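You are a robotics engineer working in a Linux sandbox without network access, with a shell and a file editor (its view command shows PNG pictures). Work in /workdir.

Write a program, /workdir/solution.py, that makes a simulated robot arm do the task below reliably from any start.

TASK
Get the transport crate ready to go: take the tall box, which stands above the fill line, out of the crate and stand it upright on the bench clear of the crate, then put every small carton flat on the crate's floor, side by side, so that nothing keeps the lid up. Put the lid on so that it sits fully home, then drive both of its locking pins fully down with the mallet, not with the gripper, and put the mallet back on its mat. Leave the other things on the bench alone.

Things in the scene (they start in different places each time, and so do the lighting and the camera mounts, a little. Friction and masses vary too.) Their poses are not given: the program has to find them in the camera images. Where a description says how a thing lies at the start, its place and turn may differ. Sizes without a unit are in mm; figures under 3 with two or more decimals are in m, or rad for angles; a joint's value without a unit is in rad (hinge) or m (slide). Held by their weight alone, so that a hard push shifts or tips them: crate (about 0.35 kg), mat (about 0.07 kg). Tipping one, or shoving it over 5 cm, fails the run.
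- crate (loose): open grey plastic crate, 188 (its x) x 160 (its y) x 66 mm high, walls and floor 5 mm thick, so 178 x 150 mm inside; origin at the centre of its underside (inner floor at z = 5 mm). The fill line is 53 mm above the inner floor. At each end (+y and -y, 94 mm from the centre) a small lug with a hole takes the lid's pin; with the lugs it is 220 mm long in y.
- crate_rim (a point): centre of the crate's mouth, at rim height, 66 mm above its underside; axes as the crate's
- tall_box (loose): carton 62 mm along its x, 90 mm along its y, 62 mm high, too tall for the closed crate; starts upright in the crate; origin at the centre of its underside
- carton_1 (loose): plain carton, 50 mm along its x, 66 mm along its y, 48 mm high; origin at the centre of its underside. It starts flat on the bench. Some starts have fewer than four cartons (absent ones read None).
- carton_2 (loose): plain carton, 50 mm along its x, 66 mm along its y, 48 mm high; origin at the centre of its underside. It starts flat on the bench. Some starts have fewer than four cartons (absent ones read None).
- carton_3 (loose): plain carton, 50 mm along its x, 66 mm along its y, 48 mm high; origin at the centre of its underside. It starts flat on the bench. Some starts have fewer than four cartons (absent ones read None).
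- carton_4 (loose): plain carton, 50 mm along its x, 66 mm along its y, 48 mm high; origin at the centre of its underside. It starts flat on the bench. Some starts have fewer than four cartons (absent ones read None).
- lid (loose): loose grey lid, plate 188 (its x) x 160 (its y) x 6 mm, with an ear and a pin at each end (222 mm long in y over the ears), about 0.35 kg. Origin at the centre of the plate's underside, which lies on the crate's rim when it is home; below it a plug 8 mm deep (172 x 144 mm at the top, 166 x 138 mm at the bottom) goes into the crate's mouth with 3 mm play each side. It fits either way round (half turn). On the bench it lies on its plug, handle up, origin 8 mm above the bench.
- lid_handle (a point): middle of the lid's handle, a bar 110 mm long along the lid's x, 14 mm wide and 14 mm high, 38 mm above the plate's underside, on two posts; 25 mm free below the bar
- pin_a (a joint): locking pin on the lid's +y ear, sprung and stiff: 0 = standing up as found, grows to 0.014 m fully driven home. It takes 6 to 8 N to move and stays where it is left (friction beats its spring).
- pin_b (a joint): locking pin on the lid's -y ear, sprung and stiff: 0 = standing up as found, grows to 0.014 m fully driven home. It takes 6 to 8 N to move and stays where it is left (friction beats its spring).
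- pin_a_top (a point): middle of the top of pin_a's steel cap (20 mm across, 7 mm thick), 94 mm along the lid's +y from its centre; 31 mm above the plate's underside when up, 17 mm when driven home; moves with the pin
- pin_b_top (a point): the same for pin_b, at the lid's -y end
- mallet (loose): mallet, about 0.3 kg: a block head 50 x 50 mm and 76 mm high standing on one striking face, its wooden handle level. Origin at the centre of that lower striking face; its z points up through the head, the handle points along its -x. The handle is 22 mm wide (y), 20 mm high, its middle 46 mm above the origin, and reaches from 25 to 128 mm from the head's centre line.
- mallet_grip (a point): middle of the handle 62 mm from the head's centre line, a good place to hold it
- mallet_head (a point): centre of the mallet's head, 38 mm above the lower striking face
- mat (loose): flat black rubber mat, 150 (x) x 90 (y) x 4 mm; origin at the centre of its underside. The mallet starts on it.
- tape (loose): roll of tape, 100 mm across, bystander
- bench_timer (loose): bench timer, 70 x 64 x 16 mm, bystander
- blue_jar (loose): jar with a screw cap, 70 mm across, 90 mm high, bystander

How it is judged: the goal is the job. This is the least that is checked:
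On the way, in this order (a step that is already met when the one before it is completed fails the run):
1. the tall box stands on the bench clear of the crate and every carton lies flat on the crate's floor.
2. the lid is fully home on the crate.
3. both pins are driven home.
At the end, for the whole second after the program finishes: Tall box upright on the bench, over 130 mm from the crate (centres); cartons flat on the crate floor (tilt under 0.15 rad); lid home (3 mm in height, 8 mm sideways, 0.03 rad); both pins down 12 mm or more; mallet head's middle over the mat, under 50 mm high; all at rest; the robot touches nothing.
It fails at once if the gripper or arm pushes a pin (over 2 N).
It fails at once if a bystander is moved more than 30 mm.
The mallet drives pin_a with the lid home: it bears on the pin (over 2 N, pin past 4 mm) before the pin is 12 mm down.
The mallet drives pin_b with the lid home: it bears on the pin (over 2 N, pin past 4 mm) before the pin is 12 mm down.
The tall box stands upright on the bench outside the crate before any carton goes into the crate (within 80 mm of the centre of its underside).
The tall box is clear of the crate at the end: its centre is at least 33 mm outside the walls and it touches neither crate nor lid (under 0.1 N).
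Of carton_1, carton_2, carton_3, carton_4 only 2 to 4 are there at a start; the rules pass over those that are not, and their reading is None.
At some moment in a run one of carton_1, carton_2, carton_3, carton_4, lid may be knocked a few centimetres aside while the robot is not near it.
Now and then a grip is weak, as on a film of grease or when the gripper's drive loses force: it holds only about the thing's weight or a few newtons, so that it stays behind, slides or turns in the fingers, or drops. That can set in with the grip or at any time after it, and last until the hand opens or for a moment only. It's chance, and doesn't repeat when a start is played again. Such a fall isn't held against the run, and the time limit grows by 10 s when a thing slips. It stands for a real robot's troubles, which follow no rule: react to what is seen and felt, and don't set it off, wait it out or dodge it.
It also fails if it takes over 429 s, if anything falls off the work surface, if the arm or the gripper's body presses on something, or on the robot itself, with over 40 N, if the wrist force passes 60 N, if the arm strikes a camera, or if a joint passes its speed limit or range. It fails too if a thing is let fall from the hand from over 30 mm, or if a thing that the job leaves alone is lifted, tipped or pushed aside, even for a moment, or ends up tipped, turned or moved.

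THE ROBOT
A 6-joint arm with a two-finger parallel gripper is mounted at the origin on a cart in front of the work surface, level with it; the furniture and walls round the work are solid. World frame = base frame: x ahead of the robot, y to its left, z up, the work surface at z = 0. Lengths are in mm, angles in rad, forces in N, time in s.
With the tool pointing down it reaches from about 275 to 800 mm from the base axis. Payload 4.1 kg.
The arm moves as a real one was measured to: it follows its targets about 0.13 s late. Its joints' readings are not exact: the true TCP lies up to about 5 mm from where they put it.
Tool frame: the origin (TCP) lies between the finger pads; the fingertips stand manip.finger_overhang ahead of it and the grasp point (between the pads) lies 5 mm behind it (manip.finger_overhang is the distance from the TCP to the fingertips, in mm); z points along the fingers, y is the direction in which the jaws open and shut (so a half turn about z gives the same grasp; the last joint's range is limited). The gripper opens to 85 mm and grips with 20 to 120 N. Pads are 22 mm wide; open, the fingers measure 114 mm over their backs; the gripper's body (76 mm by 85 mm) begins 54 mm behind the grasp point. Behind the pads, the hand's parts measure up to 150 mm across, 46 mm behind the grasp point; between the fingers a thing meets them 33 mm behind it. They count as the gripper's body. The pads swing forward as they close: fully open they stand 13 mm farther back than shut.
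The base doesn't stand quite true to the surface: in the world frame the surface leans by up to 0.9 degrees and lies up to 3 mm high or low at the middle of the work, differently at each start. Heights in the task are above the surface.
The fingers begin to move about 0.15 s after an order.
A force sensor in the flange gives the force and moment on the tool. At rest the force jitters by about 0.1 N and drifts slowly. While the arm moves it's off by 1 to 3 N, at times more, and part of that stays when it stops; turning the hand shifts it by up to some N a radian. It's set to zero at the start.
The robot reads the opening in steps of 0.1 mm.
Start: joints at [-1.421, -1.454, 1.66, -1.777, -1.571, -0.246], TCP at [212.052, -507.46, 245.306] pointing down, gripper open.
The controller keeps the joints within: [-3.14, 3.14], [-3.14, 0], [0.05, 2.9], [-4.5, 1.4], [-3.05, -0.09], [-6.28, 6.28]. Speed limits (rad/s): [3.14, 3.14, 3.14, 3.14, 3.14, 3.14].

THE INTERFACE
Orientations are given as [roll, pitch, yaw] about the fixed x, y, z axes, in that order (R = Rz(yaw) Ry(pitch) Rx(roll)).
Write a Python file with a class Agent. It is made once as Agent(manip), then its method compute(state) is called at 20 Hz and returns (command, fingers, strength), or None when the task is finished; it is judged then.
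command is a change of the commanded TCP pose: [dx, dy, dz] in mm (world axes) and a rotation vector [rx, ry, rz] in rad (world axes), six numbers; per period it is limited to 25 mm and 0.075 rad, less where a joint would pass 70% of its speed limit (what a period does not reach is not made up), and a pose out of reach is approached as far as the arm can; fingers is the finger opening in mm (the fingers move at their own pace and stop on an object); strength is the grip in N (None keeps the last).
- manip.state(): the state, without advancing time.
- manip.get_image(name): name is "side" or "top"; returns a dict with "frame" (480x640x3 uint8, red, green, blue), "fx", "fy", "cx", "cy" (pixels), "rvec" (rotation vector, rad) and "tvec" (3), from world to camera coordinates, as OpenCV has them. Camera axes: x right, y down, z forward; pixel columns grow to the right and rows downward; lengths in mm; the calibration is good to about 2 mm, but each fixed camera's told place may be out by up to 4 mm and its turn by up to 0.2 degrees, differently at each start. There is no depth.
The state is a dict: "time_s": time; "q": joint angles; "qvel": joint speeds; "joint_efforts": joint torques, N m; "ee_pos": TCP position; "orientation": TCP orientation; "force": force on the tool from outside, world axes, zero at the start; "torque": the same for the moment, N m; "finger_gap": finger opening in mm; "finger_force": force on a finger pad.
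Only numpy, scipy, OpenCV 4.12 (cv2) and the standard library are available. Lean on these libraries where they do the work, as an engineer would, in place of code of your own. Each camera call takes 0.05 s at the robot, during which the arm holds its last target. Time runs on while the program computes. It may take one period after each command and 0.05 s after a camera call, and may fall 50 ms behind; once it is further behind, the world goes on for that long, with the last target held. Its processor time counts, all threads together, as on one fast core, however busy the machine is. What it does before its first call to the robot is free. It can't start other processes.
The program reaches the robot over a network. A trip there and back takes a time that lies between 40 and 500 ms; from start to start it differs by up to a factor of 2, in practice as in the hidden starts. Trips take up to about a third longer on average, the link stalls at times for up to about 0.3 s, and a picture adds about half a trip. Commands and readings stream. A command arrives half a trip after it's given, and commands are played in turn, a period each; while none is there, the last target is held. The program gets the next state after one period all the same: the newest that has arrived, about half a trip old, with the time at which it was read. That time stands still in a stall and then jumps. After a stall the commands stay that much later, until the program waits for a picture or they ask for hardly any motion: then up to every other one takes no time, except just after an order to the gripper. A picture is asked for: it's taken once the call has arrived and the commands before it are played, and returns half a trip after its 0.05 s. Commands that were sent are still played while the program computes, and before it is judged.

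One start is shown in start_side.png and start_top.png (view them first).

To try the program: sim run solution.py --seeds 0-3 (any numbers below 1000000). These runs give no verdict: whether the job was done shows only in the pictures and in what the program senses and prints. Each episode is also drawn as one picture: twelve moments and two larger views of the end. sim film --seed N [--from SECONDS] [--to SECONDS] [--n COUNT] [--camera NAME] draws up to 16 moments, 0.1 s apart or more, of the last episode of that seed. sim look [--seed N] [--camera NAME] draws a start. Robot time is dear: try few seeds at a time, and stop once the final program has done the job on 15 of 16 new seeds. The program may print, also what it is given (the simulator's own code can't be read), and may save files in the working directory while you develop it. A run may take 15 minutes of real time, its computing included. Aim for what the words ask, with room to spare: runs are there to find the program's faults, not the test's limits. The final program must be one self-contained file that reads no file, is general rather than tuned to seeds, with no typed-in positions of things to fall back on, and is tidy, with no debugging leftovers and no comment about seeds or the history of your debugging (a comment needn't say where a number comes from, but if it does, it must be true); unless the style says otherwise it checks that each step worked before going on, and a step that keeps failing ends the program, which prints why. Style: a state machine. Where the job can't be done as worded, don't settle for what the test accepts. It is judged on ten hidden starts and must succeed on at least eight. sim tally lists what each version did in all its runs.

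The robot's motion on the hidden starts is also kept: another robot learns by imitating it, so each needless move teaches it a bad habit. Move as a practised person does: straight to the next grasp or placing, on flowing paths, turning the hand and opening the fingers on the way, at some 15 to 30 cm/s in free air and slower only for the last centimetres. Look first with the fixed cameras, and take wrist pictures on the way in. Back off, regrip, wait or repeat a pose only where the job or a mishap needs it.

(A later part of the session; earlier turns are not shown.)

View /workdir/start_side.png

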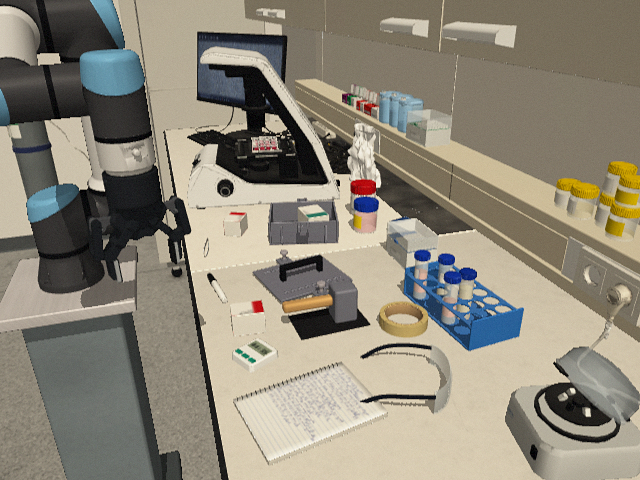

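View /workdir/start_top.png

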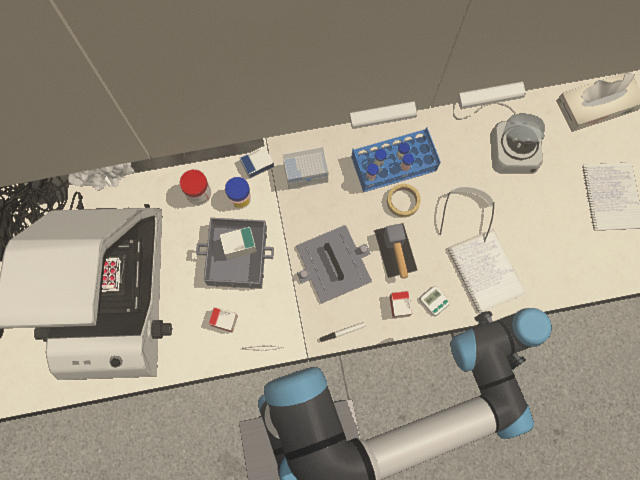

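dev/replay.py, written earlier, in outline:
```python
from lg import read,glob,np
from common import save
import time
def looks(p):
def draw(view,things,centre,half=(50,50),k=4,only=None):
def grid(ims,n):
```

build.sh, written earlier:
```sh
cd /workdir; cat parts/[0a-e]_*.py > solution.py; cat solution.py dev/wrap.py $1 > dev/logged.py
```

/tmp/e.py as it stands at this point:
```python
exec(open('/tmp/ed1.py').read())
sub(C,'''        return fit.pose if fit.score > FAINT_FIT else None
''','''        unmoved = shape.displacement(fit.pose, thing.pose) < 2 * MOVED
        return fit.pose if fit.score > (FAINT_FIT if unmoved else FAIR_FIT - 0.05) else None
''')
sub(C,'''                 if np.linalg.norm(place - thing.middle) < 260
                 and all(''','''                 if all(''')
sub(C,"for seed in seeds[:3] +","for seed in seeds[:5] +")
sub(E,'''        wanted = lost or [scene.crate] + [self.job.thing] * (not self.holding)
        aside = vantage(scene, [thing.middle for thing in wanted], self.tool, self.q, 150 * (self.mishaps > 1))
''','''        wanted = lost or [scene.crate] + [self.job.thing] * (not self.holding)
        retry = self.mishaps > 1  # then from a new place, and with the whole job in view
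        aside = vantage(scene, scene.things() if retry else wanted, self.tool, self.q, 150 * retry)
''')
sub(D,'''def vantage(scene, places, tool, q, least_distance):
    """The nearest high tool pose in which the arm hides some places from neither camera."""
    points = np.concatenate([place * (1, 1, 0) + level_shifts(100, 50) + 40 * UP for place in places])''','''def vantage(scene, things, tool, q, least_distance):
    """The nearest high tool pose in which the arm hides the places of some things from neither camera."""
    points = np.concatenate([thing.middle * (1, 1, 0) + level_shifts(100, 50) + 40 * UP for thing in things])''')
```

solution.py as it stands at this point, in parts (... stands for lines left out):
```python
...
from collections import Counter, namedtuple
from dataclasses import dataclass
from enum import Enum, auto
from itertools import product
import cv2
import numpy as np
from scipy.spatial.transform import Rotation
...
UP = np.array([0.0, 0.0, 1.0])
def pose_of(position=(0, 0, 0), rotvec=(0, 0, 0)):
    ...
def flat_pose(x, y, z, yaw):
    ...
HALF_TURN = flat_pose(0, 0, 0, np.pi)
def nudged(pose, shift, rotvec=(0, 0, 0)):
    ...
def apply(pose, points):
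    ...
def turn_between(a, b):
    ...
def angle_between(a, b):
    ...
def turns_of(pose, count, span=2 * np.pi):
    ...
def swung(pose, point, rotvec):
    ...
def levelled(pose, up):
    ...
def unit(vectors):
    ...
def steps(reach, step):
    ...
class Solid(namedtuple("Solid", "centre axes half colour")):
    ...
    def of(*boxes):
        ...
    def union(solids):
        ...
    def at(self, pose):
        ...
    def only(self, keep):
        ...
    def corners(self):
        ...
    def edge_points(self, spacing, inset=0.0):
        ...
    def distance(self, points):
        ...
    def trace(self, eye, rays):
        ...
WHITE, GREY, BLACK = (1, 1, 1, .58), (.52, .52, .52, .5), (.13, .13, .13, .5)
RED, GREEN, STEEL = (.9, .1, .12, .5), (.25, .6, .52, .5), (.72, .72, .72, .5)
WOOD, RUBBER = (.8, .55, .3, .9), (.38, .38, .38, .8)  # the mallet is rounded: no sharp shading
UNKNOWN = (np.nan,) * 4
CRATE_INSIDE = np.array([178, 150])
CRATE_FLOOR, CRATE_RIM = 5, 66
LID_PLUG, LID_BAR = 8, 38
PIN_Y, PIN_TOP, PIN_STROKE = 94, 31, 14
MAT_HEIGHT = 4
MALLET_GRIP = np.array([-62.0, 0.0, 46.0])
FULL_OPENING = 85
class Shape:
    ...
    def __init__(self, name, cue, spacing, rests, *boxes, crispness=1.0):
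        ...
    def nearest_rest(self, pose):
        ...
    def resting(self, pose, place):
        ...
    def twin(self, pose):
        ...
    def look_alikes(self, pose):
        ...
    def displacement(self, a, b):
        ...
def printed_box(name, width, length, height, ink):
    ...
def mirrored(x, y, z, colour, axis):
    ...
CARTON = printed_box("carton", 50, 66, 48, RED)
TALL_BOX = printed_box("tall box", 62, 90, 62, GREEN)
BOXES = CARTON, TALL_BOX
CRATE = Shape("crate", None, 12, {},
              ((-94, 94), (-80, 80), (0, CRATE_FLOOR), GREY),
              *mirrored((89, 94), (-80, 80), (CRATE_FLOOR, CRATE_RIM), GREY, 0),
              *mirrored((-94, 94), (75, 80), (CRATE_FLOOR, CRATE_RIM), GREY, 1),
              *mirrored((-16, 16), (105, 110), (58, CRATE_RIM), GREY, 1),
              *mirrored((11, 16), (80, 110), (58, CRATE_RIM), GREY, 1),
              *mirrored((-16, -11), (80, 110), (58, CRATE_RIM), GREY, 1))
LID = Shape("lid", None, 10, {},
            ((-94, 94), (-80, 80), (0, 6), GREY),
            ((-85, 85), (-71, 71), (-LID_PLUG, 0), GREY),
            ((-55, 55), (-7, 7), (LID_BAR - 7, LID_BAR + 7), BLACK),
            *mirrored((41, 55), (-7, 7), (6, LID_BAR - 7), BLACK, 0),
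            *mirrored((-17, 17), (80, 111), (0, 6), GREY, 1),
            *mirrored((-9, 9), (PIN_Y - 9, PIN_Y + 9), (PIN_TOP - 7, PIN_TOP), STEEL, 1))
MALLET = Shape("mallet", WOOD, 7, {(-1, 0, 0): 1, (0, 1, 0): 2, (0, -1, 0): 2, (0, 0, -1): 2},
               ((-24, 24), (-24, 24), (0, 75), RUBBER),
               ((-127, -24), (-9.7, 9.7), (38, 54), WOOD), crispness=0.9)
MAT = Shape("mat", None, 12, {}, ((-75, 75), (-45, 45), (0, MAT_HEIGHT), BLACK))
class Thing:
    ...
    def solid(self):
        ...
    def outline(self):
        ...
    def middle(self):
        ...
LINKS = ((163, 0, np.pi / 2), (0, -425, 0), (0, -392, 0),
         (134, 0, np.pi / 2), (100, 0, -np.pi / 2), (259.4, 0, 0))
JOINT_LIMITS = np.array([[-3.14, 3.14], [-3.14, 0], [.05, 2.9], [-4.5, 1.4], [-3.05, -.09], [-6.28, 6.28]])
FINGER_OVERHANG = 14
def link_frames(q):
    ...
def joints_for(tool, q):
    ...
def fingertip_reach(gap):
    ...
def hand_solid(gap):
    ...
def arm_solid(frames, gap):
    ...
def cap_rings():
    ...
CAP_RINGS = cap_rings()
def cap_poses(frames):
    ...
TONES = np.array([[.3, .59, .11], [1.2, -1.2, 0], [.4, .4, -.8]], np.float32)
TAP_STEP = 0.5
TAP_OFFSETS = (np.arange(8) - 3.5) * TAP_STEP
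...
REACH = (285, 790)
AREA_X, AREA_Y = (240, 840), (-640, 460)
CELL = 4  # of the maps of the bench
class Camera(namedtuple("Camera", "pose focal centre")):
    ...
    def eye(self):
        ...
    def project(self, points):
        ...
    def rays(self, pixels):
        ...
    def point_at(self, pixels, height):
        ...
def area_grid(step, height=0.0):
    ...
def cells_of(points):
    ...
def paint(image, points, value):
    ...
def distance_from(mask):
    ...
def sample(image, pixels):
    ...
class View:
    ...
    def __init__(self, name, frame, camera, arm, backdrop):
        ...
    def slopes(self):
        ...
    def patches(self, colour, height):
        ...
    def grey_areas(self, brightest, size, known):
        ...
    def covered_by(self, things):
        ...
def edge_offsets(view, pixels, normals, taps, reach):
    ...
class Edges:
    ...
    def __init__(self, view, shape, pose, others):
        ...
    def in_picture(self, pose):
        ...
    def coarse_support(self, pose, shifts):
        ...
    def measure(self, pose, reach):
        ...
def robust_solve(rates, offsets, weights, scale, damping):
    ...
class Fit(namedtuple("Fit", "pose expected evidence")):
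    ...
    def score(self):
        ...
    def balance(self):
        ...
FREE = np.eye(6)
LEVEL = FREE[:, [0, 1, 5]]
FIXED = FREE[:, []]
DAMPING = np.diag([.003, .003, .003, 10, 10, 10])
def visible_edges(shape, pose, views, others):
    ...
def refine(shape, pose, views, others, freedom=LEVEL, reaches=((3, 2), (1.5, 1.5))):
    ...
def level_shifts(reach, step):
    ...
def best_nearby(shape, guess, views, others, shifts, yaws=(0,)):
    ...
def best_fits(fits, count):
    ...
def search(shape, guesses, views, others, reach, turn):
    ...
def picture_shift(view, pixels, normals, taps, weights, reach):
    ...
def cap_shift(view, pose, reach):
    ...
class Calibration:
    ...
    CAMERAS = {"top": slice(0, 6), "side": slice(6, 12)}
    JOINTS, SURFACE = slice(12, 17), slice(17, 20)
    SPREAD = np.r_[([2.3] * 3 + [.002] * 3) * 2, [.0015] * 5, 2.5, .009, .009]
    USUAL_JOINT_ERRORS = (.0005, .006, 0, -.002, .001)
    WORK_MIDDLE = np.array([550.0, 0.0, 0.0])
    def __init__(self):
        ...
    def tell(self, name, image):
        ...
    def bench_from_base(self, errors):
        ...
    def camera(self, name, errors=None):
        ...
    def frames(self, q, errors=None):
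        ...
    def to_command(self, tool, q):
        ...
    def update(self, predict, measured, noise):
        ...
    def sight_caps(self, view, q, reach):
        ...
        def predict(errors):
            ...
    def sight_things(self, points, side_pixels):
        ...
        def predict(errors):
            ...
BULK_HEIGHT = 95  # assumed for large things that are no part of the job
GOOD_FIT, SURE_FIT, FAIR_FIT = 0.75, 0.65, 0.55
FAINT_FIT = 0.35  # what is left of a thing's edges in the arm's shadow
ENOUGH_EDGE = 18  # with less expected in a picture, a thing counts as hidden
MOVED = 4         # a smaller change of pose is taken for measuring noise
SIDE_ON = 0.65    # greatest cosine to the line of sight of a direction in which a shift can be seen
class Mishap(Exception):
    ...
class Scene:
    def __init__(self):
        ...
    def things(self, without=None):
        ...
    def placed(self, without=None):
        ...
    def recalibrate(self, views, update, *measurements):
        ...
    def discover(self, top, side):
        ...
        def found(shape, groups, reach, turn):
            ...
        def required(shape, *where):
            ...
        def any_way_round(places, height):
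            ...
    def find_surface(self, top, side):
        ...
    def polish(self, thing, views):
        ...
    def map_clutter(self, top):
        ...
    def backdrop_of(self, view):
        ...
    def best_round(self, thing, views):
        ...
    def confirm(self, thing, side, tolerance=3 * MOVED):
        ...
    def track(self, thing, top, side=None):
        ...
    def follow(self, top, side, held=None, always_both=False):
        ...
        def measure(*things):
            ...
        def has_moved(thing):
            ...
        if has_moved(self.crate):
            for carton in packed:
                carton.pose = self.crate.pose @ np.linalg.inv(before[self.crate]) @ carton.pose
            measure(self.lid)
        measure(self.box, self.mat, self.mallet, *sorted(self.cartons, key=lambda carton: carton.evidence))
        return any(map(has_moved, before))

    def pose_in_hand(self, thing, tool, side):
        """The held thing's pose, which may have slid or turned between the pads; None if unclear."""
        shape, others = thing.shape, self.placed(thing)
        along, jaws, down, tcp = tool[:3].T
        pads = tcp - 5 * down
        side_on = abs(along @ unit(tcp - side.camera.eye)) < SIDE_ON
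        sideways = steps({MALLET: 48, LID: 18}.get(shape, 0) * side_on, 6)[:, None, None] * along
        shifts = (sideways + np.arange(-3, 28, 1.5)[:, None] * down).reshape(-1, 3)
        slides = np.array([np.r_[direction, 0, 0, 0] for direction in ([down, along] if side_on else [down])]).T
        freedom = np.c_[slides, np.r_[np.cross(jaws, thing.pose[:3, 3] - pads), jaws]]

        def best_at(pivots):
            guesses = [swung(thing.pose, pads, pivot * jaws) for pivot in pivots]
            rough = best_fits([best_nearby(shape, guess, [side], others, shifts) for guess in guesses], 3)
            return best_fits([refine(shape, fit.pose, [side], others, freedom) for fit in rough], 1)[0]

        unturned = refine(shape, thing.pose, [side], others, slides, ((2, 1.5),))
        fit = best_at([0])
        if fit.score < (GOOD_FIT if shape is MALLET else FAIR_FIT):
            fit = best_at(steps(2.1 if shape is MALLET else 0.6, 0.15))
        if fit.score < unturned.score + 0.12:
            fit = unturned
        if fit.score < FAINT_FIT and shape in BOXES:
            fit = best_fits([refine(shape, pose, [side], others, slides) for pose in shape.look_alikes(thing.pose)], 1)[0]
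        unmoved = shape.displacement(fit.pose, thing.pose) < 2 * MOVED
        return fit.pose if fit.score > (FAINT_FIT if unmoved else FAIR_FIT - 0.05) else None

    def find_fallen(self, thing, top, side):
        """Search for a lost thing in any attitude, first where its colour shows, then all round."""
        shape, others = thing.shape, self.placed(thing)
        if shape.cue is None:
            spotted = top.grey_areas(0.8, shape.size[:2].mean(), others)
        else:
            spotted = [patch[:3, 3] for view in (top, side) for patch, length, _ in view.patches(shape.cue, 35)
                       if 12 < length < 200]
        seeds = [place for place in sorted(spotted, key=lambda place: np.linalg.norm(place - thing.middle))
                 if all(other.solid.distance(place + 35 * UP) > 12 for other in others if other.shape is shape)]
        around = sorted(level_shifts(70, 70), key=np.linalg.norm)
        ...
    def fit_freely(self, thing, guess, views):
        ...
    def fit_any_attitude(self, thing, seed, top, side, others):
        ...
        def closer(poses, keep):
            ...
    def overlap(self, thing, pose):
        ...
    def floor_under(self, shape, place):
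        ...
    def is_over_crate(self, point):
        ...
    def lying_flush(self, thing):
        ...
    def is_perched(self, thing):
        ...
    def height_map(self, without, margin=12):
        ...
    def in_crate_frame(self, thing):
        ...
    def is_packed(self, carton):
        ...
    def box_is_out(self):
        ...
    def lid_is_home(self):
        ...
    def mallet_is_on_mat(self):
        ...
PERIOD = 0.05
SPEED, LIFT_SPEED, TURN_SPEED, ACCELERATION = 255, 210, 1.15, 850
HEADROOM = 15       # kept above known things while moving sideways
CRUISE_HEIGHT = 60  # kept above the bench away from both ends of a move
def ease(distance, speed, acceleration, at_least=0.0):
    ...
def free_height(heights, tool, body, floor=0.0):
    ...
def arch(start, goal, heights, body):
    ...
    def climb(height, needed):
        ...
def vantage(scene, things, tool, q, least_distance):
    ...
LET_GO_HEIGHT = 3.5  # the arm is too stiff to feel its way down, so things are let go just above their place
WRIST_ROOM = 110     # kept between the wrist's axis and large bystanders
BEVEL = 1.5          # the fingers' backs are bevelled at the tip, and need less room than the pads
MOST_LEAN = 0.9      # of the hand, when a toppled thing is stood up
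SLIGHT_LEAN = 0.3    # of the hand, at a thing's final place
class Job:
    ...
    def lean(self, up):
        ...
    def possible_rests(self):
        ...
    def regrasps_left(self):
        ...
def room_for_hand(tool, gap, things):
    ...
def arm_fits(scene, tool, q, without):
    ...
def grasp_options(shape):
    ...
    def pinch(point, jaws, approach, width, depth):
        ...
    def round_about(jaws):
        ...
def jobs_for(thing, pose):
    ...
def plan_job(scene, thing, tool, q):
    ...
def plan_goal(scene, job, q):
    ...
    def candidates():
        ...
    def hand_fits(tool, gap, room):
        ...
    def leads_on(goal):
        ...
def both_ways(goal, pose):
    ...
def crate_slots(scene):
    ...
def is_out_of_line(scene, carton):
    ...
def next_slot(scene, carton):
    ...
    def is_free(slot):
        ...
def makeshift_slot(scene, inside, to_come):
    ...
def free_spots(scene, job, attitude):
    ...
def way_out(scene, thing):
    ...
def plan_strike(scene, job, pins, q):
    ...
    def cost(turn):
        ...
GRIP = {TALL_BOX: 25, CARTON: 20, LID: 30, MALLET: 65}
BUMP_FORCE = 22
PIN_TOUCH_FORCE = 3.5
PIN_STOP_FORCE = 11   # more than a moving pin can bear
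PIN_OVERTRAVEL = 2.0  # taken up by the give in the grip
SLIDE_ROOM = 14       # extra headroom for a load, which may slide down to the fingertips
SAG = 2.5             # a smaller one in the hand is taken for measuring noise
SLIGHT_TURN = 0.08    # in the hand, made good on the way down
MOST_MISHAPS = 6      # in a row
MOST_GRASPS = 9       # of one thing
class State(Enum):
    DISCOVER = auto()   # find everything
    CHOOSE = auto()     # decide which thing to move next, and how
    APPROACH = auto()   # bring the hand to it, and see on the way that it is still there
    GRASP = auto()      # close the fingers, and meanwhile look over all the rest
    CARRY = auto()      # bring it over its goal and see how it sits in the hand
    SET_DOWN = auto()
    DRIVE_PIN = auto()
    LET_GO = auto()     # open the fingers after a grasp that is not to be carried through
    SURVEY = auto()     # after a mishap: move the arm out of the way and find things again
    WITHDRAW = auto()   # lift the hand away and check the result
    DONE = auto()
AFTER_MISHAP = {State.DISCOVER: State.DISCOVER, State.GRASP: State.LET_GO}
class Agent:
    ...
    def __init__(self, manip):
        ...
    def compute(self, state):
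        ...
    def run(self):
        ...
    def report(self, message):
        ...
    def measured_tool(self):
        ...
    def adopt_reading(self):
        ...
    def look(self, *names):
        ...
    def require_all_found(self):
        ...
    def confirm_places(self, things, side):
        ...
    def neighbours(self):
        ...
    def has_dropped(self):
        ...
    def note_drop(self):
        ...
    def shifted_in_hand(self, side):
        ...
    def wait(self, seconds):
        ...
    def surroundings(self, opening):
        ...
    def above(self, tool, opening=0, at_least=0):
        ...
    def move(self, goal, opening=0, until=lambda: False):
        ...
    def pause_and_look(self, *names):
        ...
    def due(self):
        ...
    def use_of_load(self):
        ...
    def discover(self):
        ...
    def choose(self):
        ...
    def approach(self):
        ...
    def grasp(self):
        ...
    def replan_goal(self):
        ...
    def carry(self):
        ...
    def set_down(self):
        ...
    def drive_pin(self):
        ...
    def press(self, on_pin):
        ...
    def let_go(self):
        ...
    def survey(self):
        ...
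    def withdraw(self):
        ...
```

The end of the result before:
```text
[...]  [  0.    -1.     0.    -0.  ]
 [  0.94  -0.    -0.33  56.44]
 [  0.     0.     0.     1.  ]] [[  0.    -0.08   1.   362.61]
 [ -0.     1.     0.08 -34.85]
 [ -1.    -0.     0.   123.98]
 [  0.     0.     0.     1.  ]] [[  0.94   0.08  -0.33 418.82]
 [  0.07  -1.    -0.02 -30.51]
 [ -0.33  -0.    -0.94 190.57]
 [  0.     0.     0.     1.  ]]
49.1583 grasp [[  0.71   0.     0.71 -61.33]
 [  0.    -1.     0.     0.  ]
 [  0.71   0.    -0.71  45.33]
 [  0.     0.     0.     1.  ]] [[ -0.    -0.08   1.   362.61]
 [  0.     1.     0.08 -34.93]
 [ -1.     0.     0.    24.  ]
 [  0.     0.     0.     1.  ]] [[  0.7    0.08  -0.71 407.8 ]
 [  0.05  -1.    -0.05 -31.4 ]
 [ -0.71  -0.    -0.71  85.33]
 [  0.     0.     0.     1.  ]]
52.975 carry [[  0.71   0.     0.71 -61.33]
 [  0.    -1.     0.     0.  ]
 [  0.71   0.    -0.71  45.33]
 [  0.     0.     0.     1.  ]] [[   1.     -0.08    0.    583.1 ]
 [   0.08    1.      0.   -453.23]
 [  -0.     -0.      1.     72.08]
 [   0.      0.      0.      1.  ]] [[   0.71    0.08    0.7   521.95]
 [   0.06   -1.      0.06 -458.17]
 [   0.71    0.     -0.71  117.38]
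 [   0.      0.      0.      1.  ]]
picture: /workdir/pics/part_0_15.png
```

```bash
cd /workdir; cat > /tmp/e.py <<'E'
exec(open('/tmp/ed1.py').read())
between(C,"    def pose_in_hand(","        unmoved =",'''    def pose_in_hand(self, thing, tool, side):
        """The held thing's pose, which may have slid or turned between the pads; None if unclear."""
        shape, others = thing.shape, self.placed(thing)
        along, jaws, down, tcp = tool[:3].T
        pads = tcp - 5 * down
        sight = unit(tcp - side.camera.eye)
        directions = [down, along] if abs(along @ sight) < SIDE_ON else [down]
        slides = np.array([np.r_[direction, 0, 0, 0] for direction in directions]).T
        freedom = np.c_[slides, np.r_[np.cross(jaws, thing.pose[:3, 3] - pads), jaws]]

        def best_slide(guess):
            """A bar or a handle can slide lengthwise too; anything can sink to the fingertips."""
            lengthwise = along if shape in BOXES else guess[:3, 0]
            reach = {MALLET: 64, LID: 16}.get(shape, 0) * (abs(lengthwise @ sight) < SIDE_ON)
            across = np.cross(lengthwise, jaws)
            sunk = np.arange(-12 if shape is MALLET else -4, 28, 2)[:, None] * across * np.copysign(1, across @ down)
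            shifts = steps(reach, 4)[:, None, None] * lengthwise + sunk
            return best_nearby(shape, guess, [side], others, shifts.reshape(-1, 3))

        def best_at(pivots):
            rough = best_fits([best_slide(swung(thing.pose, pads, pivot * jaws)) for pivot in pivots], 3)
            return best_fits([refine(shape, fit.pose, [side], others, freedom) for fit in rough], 1)[0]

        fit = refine(shape, thing.pose, [side], others, slides, ((2, 1.5),))
        if fit.score < GOOD_FIT + 0.1:
            shifted = best_at([0])
            if shifted.score < (GOOD_FIT if shape is MALLET else FAIR_FIT):
                shifted = best_at(steps(2.1 if shape is MALLET else 0.6, 0.15))
            if shifted.score > fit.score + 0.12:
                fit = shifted
        if fit.score < FAINT_FIT and shape in BOXES:
            fit = best_fits([refine(shape, pose, [side], others, slides) for pose in shape.look_alikes(thing.pose)], 1)[0]
''')
E
python /tmp/e.py; sh build.sh; cd dev; export OMP_NUM_THREADS=1 OPENBLAS_NUM_THREADS=1; cat > t_inh.py <<'E'
from replay import *
from multiprocessing import Pool
np.set_printoptions(precision=1)
def one(p):
    out=[]; ims=[]
    for t,st,V,things,job,cal,tool in looks(p):
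        if job and job[2] and V[-1].name=='side':
            sc=scene_of(things,cal); th=min((x for x in things if x.shape.name==job[0]),key=lambda x:np.linalg.norm(x.pose-tool@np.linalg.inv(job[1])))
            t0=time.process_time(); r=sc.pose_in_hand(th,tool,V[-1]); t0=time.process_time()-t0
            ch=None if r is None else apply(r,th.shape.outline)-th.outline
            if r is None or ch[:,2].min()<-2.5 or np.abs(ch).max()>5:
                out.append('%s %.1f %s %s %.2fs'%(p,t,job[0],None if r is None else (ch.mean(0),round(angle_between(r,th.pose),2)),t0))
                if r is not None: th.pose=r
                ims.append(draw(V[-1],things,th.middle,(50,40),3,only=[th]))
    return out,ims
if __name__=='__main__':
    R=Pool(4).map(one,sys.argv[1:] if 0 else '117_67 117_108 799_766 799_36 262_490 262_862 659_11 675_611 391_938 465_752 466_596 864_92 676_51 262_270 465_469 675_184'.split())
    for o,_ in R: print(*o,sep='\n') if o else 0
    save('h',grid(sum((i for _,i in R),[]),6))
E
python t_inh.py
```

View /workdir/pics/h.png

```text
117_67 43.2 mallet (array([-30.8,  -2.3, -31.5]), np.float64(1.24)) 0.19s
117_67 53.0 mallet (array([ 54.7,   4.5, -18.9]), np.float64(0.18)) 0.18s
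117_67 55.7 mallet (array([ 25.5,   2.1, -61.3]), np.float64(0.22)) 0.03s
117_67 58.6 mallet (array([ 27.9,   2.3, -59.1]), np.float64(0.2)) 0.02s
117_67 61.3 mallet (array([ 28.3,   2.4, -61.6]), np.float64(0.2)) 0.02s
117_67 65.0 mallet (array([ 30. ,   2.5, -64.5]), np.float64(0.22)) 0.20s
117_67 68.3 mallet (array([ 28.1,   2.3, -61.9]), np.float64(0.18)) 0.03s
117_108 52.9 mallet (array([-11.5,  -3.3, -19.2]), np.float64(0.76)) 0.19s
799_766 45.6 mallet None 0.19s
799_766 47.5 mallet None 0.22s
799_36 43.2 mallet None 0.21s
262_490 46.7 lid (array([  1.4,  -0.2, -23.7]), np.float64(0.0)) 0.03s
262_862 32.1 lid (array([ -3.7,   0.4, -19.4]), np.float64(0.04)) 0.03s
262_862 33.4 lid (array([-1.2,  0.1, -3.9]), np.float64(0.0)) 0.14s
659_11 33.4 carton None 0.16s
659_11 59.6 carton None 0.17s
659_11 76.8 carton None 0.17s
659_11 79.1 carton (array([-11.1,   3.8,  10.9]), np.float64(3.14)) 0.16s
659_11 81.7 carton None 0.08s
659_11 83.7 carton None 0.16s
675_611 69.1 mallet (array([-0.7,  0.1, -3.2]), np.float64(0.06)) 0.03s
```

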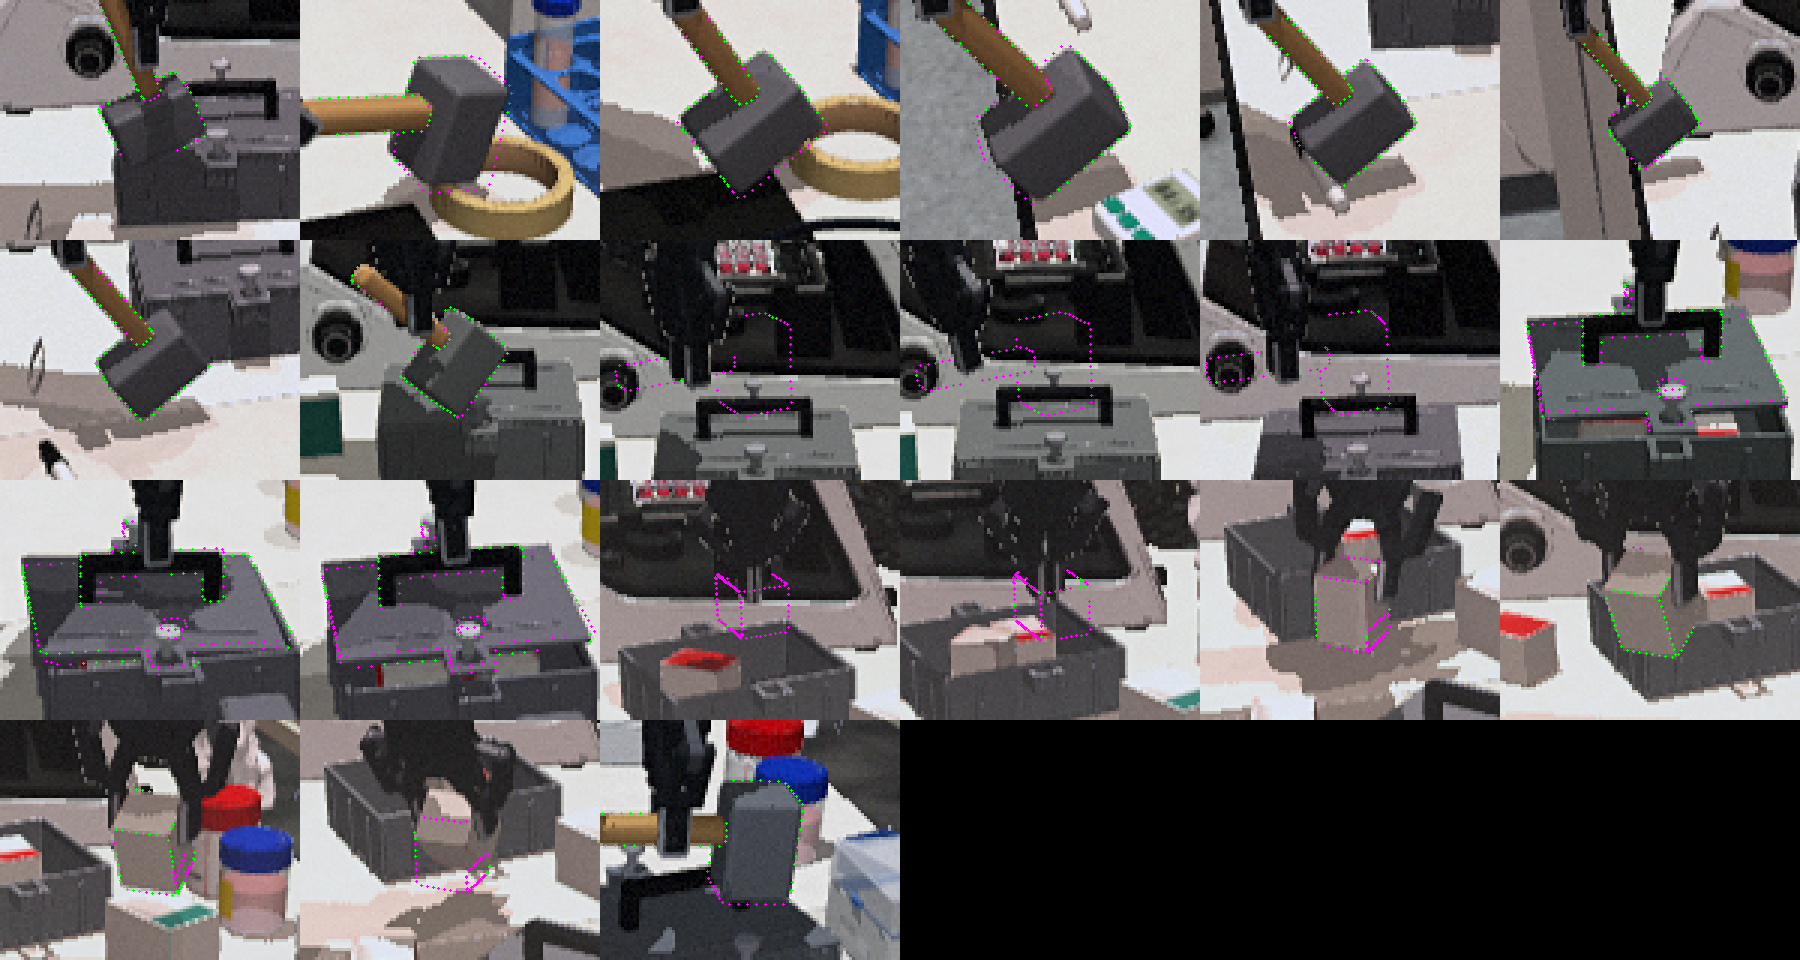

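```bash
cd /workdir; cat > /tmp/e.py <<'E'
exec(open('/tmp/ed1.py').read())
sub(C,"unmoved = shape.displacement(fit.pose, thing.pose) < 2 * MOVED","unmoved = np.linalg.norm(apply(fit.pose, shape.core) - thing.middle) < 2 * MOVED")
E
python /tmp/e.py; sh build.sh; cd dev; export OMP_NUM_THREADS=1 OPENBLAS_NUM_THREADS=1; python t_disc.py 10 50 | grep -c FAIL
```

View /workdir/pics/d0.png

View /workdir/pics/d1.png

```text
0
```

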